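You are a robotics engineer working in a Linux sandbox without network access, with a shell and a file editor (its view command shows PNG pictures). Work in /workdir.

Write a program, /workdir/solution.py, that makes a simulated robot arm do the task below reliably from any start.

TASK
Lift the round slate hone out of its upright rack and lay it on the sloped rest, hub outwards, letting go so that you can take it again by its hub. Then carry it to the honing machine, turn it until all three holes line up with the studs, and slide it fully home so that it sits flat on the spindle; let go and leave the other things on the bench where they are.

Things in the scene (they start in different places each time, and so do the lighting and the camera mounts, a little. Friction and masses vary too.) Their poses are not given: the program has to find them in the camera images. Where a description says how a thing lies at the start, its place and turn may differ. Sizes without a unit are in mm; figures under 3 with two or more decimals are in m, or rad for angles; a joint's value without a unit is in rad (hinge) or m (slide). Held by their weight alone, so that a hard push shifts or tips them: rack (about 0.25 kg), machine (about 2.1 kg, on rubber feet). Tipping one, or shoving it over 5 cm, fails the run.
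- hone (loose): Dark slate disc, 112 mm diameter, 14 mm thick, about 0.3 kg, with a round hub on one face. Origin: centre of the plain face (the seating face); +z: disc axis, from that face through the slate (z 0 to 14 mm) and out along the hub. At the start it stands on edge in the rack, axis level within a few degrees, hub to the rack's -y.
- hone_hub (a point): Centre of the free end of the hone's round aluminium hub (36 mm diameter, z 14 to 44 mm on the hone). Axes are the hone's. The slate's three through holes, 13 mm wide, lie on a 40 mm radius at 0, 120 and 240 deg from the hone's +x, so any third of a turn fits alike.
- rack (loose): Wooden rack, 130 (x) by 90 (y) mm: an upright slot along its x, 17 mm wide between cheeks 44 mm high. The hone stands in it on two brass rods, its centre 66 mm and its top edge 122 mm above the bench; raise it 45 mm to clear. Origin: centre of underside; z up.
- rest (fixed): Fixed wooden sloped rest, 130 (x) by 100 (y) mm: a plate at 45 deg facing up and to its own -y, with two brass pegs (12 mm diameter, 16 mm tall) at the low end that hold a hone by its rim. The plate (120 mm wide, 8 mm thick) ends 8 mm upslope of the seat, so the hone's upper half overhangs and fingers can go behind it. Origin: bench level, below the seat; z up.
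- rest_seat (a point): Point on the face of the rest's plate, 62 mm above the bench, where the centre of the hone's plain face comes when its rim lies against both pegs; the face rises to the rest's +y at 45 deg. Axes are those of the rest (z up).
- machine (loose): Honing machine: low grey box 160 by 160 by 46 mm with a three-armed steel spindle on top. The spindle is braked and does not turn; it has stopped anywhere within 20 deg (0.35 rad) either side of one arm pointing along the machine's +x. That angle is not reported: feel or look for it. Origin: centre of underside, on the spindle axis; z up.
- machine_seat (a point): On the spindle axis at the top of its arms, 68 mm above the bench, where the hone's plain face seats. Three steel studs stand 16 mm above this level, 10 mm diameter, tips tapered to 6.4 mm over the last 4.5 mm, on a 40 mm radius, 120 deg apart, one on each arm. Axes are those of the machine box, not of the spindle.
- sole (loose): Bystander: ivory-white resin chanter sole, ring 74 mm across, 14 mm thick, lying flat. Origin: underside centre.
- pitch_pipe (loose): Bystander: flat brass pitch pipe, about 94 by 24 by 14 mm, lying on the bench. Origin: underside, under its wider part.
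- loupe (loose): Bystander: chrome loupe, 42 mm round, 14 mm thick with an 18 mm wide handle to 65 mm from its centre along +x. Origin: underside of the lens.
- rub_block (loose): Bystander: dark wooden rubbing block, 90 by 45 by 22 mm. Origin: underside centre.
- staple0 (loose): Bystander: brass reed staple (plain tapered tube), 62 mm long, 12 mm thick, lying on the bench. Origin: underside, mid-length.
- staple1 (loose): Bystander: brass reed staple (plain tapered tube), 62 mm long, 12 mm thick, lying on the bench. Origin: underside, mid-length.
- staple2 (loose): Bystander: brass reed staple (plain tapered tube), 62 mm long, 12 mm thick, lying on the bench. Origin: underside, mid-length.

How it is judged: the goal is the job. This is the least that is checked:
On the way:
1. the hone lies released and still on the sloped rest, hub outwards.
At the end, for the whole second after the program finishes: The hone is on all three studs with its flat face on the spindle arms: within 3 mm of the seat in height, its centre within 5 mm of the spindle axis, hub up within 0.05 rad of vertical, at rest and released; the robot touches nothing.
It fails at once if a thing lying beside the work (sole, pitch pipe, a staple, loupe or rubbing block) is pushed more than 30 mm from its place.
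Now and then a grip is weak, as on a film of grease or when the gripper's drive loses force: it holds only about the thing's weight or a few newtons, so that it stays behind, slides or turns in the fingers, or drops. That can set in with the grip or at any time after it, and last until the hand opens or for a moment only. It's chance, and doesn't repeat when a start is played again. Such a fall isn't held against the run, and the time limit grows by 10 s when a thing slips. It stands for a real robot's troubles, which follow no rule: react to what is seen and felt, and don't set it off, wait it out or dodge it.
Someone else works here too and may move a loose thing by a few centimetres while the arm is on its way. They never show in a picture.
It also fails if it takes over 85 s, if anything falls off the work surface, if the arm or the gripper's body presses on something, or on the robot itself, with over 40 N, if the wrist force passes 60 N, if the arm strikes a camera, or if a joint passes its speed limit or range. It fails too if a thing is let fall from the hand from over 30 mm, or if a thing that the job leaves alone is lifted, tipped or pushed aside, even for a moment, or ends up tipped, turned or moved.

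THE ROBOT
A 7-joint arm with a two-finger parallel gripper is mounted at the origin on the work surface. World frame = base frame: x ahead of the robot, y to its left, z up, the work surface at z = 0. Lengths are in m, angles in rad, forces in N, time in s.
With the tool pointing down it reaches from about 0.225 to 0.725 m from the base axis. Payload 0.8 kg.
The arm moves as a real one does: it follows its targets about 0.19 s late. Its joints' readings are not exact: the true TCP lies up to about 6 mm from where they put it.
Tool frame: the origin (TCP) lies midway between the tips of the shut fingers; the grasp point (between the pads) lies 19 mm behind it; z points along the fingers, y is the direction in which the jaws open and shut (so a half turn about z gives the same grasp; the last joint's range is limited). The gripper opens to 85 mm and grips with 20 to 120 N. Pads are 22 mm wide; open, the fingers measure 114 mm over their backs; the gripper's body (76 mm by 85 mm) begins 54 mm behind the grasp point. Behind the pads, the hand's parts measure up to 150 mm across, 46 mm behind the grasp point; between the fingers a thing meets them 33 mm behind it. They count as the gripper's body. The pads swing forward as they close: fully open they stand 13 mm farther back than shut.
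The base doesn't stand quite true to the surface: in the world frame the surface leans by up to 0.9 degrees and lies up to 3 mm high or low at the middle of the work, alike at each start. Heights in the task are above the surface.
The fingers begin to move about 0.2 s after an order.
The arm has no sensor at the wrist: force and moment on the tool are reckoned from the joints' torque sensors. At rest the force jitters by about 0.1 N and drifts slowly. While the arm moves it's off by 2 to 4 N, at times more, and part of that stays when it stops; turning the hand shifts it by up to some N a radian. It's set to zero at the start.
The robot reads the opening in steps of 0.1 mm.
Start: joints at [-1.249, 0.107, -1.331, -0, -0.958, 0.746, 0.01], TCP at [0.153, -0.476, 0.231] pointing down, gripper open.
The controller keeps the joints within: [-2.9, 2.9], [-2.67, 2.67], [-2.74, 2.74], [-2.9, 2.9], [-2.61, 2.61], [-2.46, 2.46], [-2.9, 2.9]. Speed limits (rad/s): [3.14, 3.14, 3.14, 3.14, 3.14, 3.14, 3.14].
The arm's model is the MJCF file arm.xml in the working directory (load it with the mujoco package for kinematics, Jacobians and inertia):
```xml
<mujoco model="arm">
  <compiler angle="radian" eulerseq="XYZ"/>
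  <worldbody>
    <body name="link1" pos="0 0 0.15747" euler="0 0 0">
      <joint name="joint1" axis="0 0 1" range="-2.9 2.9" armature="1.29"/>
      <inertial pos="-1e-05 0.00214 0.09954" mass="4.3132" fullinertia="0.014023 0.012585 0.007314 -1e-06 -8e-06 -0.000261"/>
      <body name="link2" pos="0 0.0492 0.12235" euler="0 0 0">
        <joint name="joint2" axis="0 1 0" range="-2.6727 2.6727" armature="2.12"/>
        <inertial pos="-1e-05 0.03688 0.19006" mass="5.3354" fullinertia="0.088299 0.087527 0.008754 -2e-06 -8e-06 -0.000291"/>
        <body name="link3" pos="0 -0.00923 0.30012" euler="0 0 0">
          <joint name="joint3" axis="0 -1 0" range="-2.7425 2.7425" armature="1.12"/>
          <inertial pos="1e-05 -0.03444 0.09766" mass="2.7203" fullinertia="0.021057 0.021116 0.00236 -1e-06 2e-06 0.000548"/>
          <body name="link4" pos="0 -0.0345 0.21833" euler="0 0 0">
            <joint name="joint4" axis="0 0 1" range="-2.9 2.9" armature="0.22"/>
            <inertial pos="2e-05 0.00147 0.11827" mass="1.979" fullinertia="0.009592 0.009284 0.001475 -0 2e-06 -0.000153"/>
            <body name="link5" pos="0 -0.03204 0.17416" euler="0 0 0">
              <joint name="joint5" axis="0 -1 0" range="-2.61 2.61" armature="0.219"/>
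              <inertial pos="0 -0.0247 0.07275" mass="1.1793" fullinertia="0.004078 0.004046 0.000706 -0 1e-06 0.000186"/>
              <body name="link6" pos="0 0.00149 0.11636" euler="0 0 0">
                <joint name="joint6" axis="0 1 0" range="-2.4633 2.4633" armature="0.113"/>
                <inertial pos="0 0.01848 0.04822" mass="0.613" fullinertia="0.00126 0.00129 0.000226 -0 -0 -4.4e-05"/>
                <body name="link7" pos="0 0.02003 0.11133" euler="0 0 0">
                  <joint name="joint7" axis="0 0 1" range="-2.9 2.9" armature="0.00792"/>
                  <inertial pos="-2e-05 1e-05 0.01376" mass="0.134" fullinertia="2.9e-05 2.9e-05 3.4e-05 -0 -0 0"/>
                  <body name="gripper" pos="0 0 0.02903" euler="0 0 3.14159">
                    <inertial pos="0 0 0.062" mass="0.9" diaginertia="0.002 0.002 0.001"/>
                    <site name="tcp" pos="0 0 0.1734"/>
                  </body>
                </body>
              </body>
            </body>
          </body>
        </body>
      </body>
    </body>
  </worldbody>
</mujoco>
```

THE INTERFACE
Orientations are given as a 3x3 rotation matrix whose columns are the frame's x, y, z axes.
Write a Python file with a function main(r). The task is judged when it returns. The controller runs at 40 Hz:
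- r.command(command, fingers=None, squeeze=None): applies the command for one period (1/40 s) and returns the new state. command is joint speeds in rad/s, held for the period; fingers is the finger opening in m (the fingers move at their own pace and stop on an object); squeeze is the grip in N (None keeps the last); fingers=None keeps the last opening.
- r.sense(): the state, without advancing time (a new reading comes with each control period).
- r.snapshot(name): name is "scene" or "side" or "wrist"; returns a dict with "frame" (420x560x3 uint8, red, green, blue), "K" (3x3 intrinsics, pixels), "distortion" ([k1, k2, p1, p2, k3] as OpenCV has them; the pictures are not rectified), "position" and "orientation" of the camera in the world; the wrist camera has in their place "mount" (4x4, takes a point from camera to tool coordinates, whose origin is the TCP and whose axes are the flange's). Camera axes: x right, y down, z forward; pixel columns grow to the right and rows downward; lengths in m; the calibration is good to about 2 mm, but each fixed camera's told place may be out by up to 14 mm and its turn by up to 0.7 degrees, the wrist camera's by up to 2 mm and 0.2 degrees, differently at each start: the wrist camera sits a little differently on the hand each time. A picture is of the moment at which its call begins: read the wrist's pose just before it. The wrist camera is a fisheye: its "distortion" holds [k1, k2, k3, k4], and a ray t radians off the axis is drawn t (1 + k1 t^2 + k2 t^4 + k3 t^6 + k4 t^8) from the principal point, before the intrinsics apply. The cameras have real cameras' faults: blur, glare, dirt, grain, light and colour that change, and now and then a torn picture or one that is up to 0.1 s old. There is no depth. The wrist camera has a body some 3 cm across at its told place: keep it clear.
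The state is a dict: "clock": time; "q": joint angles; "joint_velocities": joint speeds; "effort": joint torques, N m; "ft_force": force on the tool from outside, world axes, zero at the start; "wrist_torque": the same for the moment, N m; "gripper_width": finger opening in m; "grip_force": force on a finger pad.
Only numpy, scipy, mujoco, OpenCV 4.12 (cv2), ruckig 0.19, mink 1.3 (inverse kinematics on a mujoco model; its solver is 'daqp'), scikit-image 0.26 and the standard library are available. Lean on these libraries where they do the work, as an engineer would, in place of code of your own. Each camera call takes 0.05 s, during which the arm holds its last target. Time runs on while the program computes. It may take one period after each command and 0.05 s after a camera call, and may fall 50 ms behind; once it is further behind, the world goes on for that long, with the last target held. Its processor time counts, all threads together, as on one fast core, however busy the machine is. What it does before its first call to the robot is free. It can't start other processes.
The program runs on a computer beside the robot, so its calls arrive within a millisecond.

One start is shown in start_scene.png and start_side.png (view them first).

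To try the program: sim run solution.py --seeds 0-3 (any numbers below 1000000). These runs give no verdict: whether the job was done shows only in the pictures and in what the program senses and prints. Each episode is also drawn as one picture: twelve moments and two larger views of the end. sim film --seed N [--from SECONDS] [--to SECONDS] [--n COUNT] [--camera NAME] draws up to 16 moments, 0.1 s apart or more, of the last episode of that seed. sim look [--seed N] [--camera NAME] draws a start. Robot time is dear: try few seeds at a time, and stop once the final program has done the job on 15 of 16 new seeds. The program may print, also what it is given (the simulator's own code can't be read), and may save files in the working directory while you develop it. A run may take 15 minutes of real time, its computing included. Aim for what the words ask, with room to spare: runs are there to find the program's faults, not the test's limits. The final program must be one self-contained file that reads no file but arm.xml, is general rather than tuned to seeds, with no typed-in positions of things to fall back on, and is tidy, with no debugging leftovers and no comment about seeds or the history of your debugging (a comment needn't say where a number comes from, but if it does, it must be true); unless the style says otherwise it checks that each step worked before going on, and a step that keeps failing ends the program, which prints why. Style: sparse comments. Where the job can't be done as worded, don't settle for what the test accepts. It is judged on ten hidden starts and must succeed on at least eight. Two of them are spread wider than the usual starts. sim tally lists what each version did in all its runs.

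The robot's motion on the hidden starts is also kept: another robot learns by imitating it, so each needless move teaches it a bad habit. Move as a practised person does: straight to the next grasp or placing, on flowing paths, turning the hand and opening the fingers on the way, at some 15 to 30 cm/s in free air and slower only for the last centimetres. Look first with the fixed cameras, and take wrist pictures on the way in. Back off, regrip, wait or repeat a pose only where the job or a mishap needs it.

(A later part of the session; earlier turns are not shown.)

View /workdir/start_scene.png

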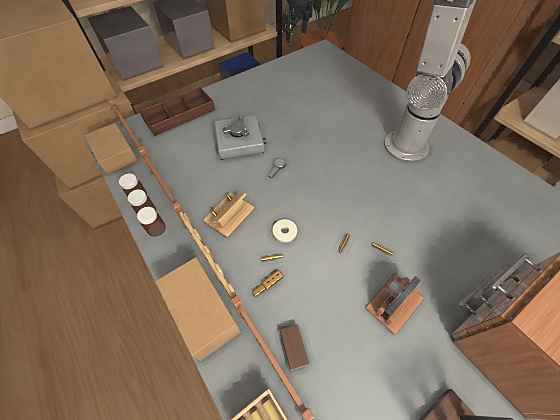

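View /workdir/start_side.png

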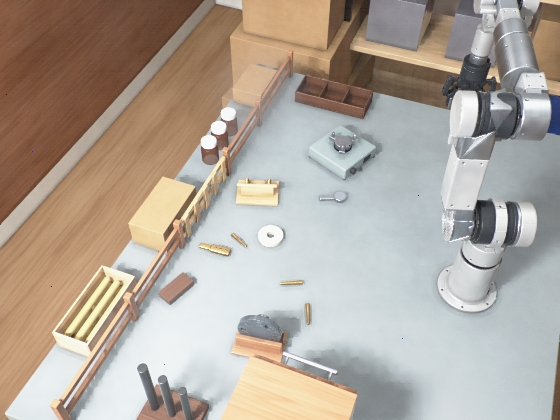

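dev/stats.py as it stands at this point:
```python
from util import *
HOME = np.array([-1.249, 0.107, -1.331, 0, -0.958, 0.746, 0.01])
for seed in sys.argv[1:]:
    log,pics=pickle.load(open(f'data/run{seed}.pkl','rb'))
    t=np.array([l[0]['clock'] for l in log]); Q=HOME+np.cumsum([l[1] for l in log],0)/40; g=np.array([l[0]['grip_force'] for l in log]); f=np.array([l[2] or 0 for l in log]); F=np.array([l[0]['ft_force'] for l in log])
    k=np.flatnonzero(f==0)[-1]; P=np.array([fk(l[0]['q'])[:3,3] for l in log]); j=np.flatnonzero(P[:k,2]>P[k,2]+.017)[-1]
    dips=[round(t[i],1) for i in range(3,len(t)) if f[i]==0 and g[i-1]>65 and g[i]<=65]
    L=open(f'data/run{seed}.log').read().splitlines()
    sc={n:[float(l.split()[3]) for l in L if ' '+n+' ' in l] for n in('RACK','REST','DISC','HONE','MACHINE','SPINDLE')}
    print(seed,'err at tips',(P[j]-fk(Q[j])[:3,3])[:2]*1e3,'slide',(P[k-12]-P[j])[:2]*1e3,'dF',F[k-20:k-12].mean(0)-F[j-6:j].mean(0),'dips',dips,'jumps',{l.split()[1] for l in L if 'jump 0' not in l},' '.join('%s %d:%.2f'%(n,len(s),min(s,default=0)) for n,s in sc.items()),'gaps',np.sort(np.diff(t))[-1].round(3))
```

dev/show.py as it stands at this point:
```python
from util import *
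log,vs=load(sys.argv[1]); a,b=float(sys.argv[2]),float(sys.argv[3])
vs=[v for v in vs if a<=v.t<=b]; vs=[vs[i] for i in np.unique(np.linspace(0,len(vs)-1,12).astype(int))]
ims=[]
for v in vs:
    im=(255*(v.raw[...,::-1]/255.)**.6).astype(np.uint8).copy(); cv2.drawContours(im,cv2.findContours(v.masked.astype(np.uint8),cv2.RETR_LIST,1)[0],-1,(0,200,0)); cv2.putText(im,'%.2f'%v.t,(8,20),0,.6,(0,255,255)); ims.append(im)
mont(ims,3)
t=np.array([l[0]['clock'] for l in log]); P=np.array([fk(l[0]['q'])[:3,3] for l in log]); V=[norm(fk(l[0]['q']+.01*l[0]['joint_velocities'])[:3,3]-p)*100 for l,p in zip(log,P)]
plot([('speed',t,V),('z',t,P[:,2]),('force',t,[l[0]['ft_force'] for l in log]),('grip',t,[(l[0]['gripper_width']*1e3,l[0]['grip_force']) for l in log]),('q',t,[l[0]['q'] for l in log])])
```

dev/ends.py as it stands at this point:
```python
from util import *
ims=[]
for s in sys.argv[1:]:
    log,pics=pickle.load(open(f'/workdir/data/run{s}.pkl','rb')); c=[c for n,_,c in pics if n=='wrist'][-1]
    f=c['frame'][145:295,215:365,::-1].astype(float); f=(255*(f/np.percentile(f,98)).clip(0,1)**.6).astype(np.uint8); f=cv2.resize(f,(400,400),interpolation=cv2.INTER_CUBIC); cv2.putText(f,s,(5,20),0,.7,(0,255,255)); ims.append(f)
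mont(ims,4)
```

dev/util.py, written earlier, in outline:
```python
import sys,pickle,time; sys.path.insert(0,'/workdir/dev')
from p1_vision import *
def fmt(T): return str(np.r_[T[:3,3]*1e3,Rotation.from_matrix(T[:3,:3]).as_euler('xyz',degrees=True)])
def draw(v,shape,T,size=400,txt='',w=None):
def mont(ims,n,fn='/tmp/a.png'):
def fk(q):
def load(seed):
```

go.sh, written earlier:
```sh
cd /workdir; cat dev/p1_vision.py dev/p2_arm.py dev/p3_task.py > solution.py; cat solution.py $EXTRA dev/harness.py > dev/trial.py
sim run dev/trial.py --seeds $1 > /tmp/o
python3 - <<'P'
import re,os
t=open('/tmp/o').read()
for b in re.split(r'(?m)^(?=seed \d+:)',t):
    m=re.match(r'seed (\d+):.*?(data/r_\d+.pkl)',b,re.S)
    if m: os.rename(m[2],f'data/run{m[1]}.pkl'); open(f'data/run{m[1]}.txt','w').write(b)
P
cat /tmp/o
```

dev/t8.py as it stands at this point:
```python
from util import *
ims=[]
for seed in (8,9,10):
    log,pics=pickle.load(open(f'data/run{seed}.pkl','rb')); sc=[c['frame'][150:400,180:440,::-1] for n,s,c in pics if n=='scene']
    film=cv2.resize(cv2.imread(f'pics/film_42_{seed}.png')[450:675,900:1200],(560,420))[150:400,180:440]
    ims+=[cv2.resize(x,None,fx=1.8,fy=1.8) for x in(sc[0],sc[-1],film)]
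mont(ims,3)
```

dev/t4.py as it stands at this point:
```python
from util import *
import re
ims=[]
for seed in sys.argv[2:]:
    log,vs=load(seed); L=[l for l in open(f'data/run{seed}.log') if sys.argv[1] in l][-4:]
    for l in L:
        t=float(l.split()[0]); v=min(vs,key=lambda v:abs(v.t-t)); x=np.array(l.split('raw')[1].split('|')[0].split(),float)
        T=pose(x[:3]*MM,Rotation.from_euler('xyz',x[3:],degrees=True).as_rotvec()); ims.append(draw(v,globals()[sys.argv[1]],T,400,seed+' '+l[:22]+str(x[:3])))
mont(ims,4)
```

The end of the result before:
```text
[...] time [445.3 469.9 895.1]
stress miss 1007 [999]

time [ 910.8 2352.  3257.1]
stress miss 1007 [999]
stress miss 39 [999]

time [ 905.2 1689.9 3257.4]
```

```bash
cd /workdir; export OMP_NUM_THREADS=1 OPENBLAS_NUM_THREADS=1; bash dev/go.sh 1007,29,18,21 | grep -v -E "data/r_|printed|drawn"; python3 dev/stats.py 1007 29 18 21; python3 dev/show.py 18 0 20; python3 dev/ends.py 1007 29 18 21; sim tally | tail -2
```

View /tmp/a.png

View /tmp/b.png

```text
seed 1007: ran (19.84 s, 0.89 s of it while the program computed)
  peaks (forces smoothed over 0.04 s; joint_speed as a share of its limit): {'wrist_N': 9.77, 'joint_speed': 0.42}; upsets: ['machine was moved 19 mm at 9.0 s']
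    9.9 release 0.2 1.4 -0.8 -0.1 -0.3 0.5 None
    17.4 release 0.8 -1.2 0.7 -0.2 -0.1 0.0 None
    The hone sits on the spindle.
seed 29: ran (19.41 s, 0.43 s of it while the program computed)
  peaks (forces smoothed over 0.04 s; joint_speed as a share of its limit): {'wrist_N': 9.04, 'joint_speed': 0.42}
    9.5 release 1.4 2.0 -0.9 -0.1 -0.3 0.1 None
    17.0 release 1.0 -0.4 1.4 -0.1 -0.2 -0.0 None
    The hone sits on the spindle.
seed 18: ran (18.8 s, 0.38 s of it while the program computed)
  peaks (forces smoothed over 0.04 s; joint_speed as a share of its limit): {'wrist_N': 10.31, 'joint_speed': 0.46}; upsets: ['machine was moved 35 mm at 13.6 s']
    8.2 release -0.0 2.3 -0.4 -0.1 -0.1 -0.1 None
    16.4 release 1.8 0.2 2.1 -0.3 0.2 120.0 None
    The hone sits on the spindle.
seed 21: ran (17.66 s, 0.43 s of it while the program computed)
  peaks (forces smoothed over 0.04 s; joint_speed as a share of its limit): {'wrist_N': 11.35, 'joint_speed': 0.34}
    7.7 release 1.5 7.1 2.3 0.0 -0.2 0.1 None
    15.3 release 1.1 -0.6 2.2 -0.1 -0.2 -0.0 None
    The hone sits on the spindle.
4 run
1007 err at tips [0.8 0.3] slide [-0.6 -0.2] dF [-0.3  0.5 -0.9] dips [np.float64(6.3)] jumps set() RACK 6:0.28 REST 12:0.48 DISC 16:0.59 HONE 15:0.47 MACHINE 12:0.41 SPINDLE 4:0.34 gaps 0.075
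29 err at tips [1.7 0.1] slide [-1.3  0.2] dF [ 1.3 -0.3  0.4] dips [] jumps set() RACK 7:0.21 REST 11:0.22 DISC 15:0.49 HONE 15:0.31 MACHINE 11:0.18 SPINDLE 3:0.50 gaps 0.075
18 err at tips [0.6 0.5] slide [-0.3 -0.6] dF [ 0.7  0.5 -0.1] dips [] jumps set() RACK 5:0.42 REST 9:0.38 DISC 14:0.62 HONE 16:0.48 MACHINE 12:0.38 SPINDLE 4:0.48 gaps 0.075
21 err at tips [0.4 0.4] slide [-0.3 -0.5] dF [-0.8 -0.1  1. ] dips [] jumps set() RACK 5:0.42 REST 8:0.41 DISC 13:0.57 HONE 14:0.58 MACHINE 10:0.53 SPINDLE 3:0.50 gaps 0.075
version 15, dev/trial.py: 4 runs, on seeds 18,21,29,1007; peak wrist force 11 N, highest fall 0 mm, largest shift of a thing to be left alone 2 mm
The program as it stands hasn't run.
```

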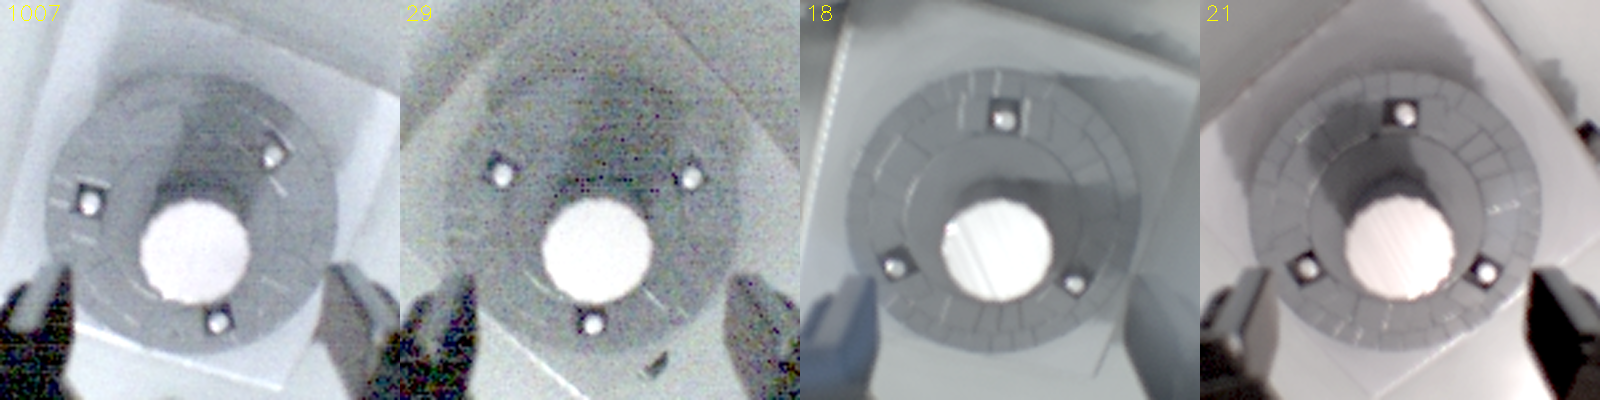

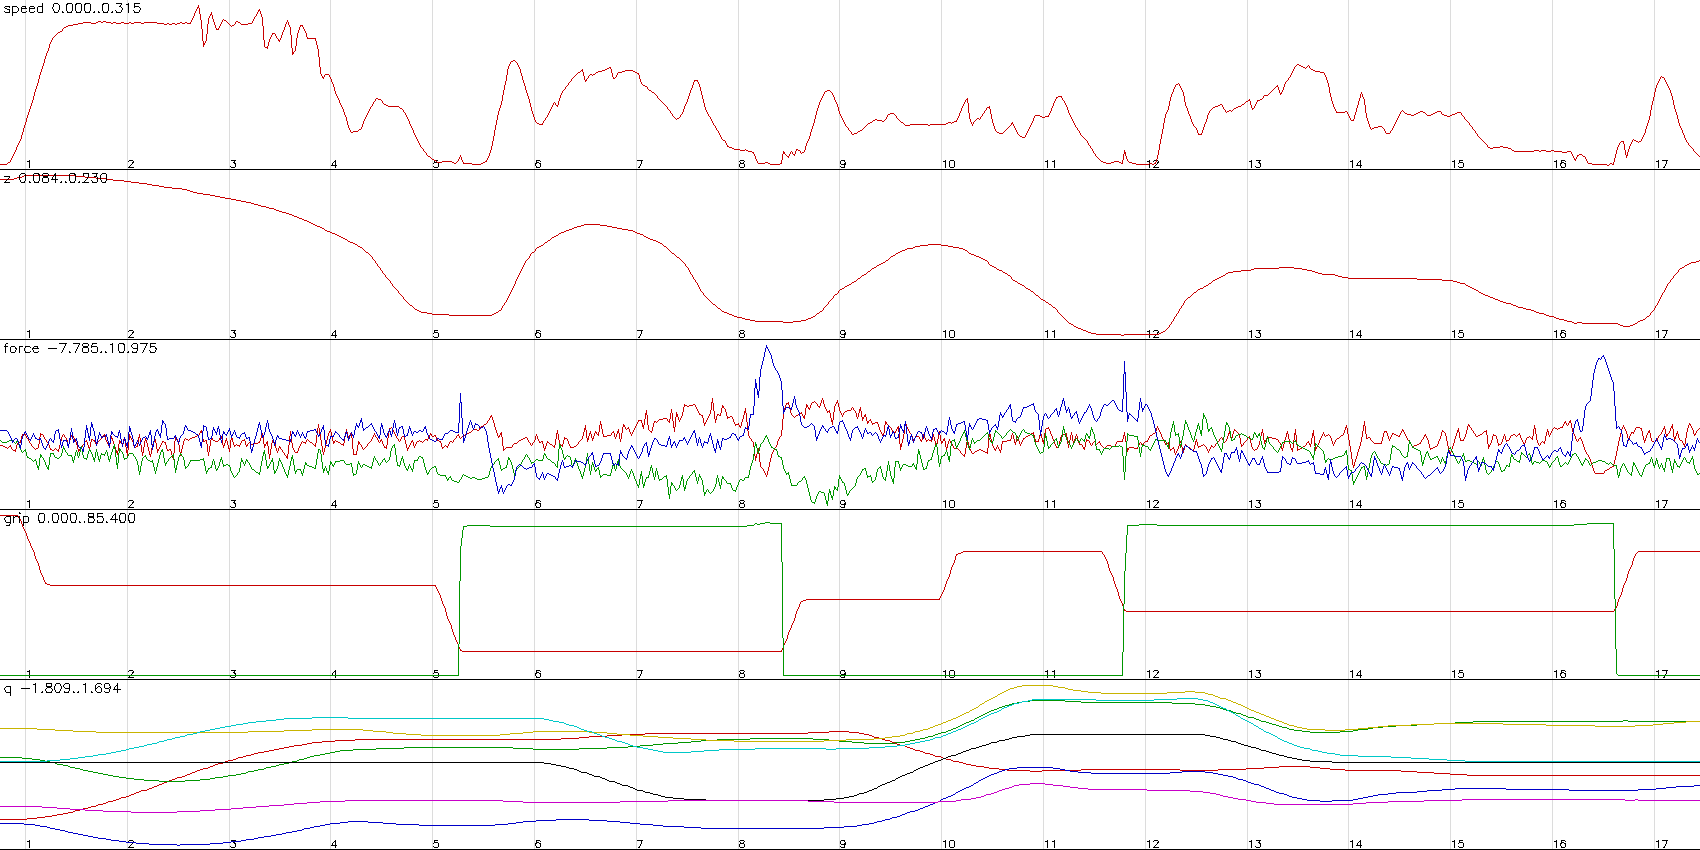

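```bash
cd /workdir; export OMP_NUM_THREADS=1 OPENBLAS_NUM_THREADS=1; grep -E "REST|DISC" data/run21.log | tail -12; cat > dev/t10.py <<'E'
from util import *
log,_=load(21); print(np.array([np.r_[l[0]['clock']*10,fk(l[0]['q'])[2,3]*1e3,l[0]['ft_force']] for l in log if 7.3<l[0]['clock']<8.1][::2]).T)
for seed in (29,1007,6,21):
    log,pics=pickle.load(open(f'data/run{seed}.pkl','rb')); W=[(s,c) for n,s,c in pics if n=='wrist']; L=open(f'data/run{seed}.log').read().splitlines()
    def P(l):
        x=np.array(l.split('est')[1].split('|')[0].split(),float); return pose(x[:3]*MM,Rotation.from_euler('xyz',x[3:],degrees=True).as_rotvec())
    for extra in (0,.7,1.1):
        def mk(s,c): f=c['frame'].astype(np.float32); return View(dict(c,frame=cv2.GaussianBlur(f,(0,0),extra) if extra else f),fk(s['q']),s['gripper_width'])
        seat=P([l for l in L if 'SPIN' in l][-1])@ON_SPINDLE; v=mk(*W[-1]); H,_,sc=v.fit(DISC,v.sweep(DISC,[seat],grid(20,2,(X,Y,Z)))[1][0],spread(10,10,5,.1)); o={}
        for l in L:
            n=l.split()[1]
            if n in('HONE','RACK','MACHINE','SPINDLE'):
                w=mk(*min(W,key=lambda x:abs(x[0]['clock']-float(l.split()[0])))); w=w.from_hand() if n=='HONE' else w; o.setdefault(n,[]).append(w.fit(globals()[n],P(l),spread(4,3,1,3))[2])
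        print(seed,extra,'faint %.3f final %.2f'%(v.faint,sc),fmt(inv(seat)@H),{k:(round(min(x),2),round(float(np.median(x)),2)) for k,x in o.items()})
E
python3 dev/t10.py
```

```text
6.38 REST    sc 0.41 miss 0 jump 0 raw 669.4 40.5 10.1 0.0 -0.7 13.5 | est 668.9 41.9 9.4 -0.0 -0.8 13.5 | v 0.17
6.66 DISC    sc 0.77 miss 0 jump 0 raw 1.3 -7.7 20.4 -90.1 -0.1 0.3 | est 1.0 -8.3 21.7 -89.8 -0.1 0.3 | v 0.00
6.66 REST    sc 0.67 miss 0 jump 0 raw 667.4 47.5 9.5 -0.1 -0.9 13.8 | est 668.4 42.6 9.2 -0.1 -0.8 13.5 | v 0.19
6.93 DISC    sc 0.73 miss 0 jump 0 raw 0.6 -7.5 21.5 -90.0 -0.1 0.1 | est 1.0 -8.2 21.7 -89.8 -0.1 0.3 | v 0.00
6.93 REST    sc 0.75 miss 0 jump 0 raw 668.3 43.8 8.4 -0.0 -0.9 13.7 | est 668.4 43.3 8.5 -0.1 -0.8 13.5 | v 0.12
7.21 DISC    sc 0.73 miss 0 jump 0 raw 0.4 -7.5 23.0 -89.9 -0.1 0.1 | est 0.9 -8.2 21.8 -89.8 -0.1 0.3 | v 0.00
7.21 REST    sc 0.71 miss 0 jump 0 raw 669.2 39.9 3.7 -0.2 -0.8 13.9 | est 668.9 41.5 7.5 -0.1 -0.8 13.6 | v 0.16
9.58 DISC    sc 0.79 miss 0 jump 0 raw 666.2 41.1 69.2 43.1 -0.6 13.8 | est 666.2 41.2 69.4 43.7 -0.7 13.7 | v 0.08
9.81 DISC    sc 0.77 miss 0 jump 0 raw 665.9 40.3 70.3 43.6 -0.5 13.9 | est 665.9 40.7 70.0 43.7 -0.6 13.8 | v 0.07
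10.03 DISC    sc 0.75 miss 0 jump 0 raw 665.4 40.7 70.0 44.4 -0.4 14.0 | est 665.5 40.6 70.0 43.9 -0.6 13.8 | v 0.06
10.26 DISC    sc 0.69 miss 0 jump 0 raw 665.2 40.4 69.7 44.1 -0.7 13.7 | est 665.3 40.4 69.8 44.0 -0.6 13.8 | v 0.08
10.48 DISC    sc 0.65 miss 0 jump 0 raw 665.6 39.9 69.9 43.9 -1.0 13.4 | est 665.4 40.3 69.8 44.0 -0.7 13.8 | v 0.13
[[ 73.1  73.6  74.1  74.6  75.1  75.6  76.1  76.6  77.1  77.6  78.1  78.6  79.1  79.6  80.1  80.6]
 [113.5 108.2 104.7 102.3 100.4  98.5  97.7  97.2  97.1  97.   97.   97.   96.4  96.2  96.8  97.8]
 [  0.3   0.9   2.4  -0.2  -0.2   0.4  -1.5  -3.   -3.9  -2.9  -1.7  -0.8  -0.5   0.8  -1.3   0.4]
 [ -0.1  -1.1  -2.2  -1.5  -1.9  -0.7   0.1   3.2   4.7   3.6   3.4   2.7   1.5  -1.4  -0.6  -1.8]
 [ -3.5  -2.5  -2.3  -3.   -1.3  -1.6   2.4   4.9   7.3   7.1   6.    4.9   2.2  -1.   -0.5  -0.6]]
29 0 faint 0.042 final 0.49 [ 1.8 -0.5  1.1 -0.7 -0.2  0. ] {'MACHINE': (0.09, 0.23), 'RACK': (0.2, 0.39), 'HONE': (0.31, 0.62), 'SPINDLE': (0.42, 0.47)}
29 0.7 faint 0.034 final 0.54 [ 1.8 -0.5  1.4 -0.6 -0.2  0. ] {'MACHINE': (0.11, 0.27), 'RACK': (0.22, 0.42), 'HONE': (0.34, 0.64), 'SPINDLE': (0.45, 0.49)}
29 1.1 faint 0.028 final 0.57 [ 1.8 -0.4  1.4 -0.6 -0.1  0. ] {'MACHINE': (0.14, 0.28), 'RACK': (0.25, 0.43), 'HONE': (0.37, 0.66), 'SPINDLE': (0.47, 0.5)}
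1007 0 faint 0.022 final 0.71 [ 2.3 -1.3  0.5 -0.7 -0.1  0. ] {'MACHINE': (0.32, 0.41), 'RACK': (0.25, 0.46), 'HONE': (0.47, 0.68), 'SPINDLE': (0.21, 0.33)}
1007 0.7 faint 0.019 final 0.72 [ 2.4 -1.4  0.6 -0.8 -0.3  0. ] {'MACHINE': (0.33, 0.43), 'RACK': (0.27, 0.49), 'HONE': (0.48, 0.69), 'SPINDLE': (0.2, 0.32)}
1007 1.1 faint 0.017 final 0.72 [ 2.5 -1.4  0.7 -0.9 -0.2  0. ] {'MACHINE': (0.34, 0.42), 'RACK': (0.29, 0.51), 'HONE': (0.48, 0.69), 'SPINDLE': (0.18, 0.3)}
6 0 faint 0.024 final 0.59 [ 1.4 -1.1  2.5 -0.7 -0.5  0. ] {'MACHINE': (0.25, 0.44), 'RACK': (0.26, 0.36), 'HONE': (-0.01, 0.66), 'SPINDLE': (0.38, 0.51)}
6 0.7 faint 0.021 final 0.60 [ 1.4 -1.   2.5 -0.8 -0.4  0. ] {'MACHINE': (0.25, 0.45), 'RACK': (0.28, 0.38), 'HONE': (-0.01, 0.67), 'SPINDLE': (0.38, 0.51)}
6 1.1 faint 0.018 final 0.60 [ 1.4 -1.1  2.6 -0.9 -0.5  0. ] {'MACHINE': (0.27, 0.46), 'RACK': (0.29, 0.43), 'HONE': (-0.0, 0.67), 'SPINDLE': (0.37, 0.52)}
21 0 faint 0.014 final 0.80 [ 1.9  0.3  0.2  0.4 -0.5 -0. ] {'MACHINE': (0.37, 0.55), 'RACK': (0.4, 0.57), 'HONE': (0.58, 0.73), 'SPINDLE': (0.46, 0.56)}
21 0.7 faint 0.014 final 0.80 [ 1.9  0.3  0.2  0.4 -0.5 -0. ] {'MACHINE': (0.37, 0.54), 'RACK': (0.41, 0.56), 'HONE': (0.57, 0.72), 'SPINDLE': (0.44, 0.55)}
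21 1.1 faint 0.014 final 0.78 [ 1.9  0.3  0.   0.3 -0.7 -0. ] {'MACHINE': (0.37, 0.54), 'RACK': (0.4, 0.53), 'HONE': (0.56, 0.71), 'SPINDLE': (0.41, 0.53)}
```

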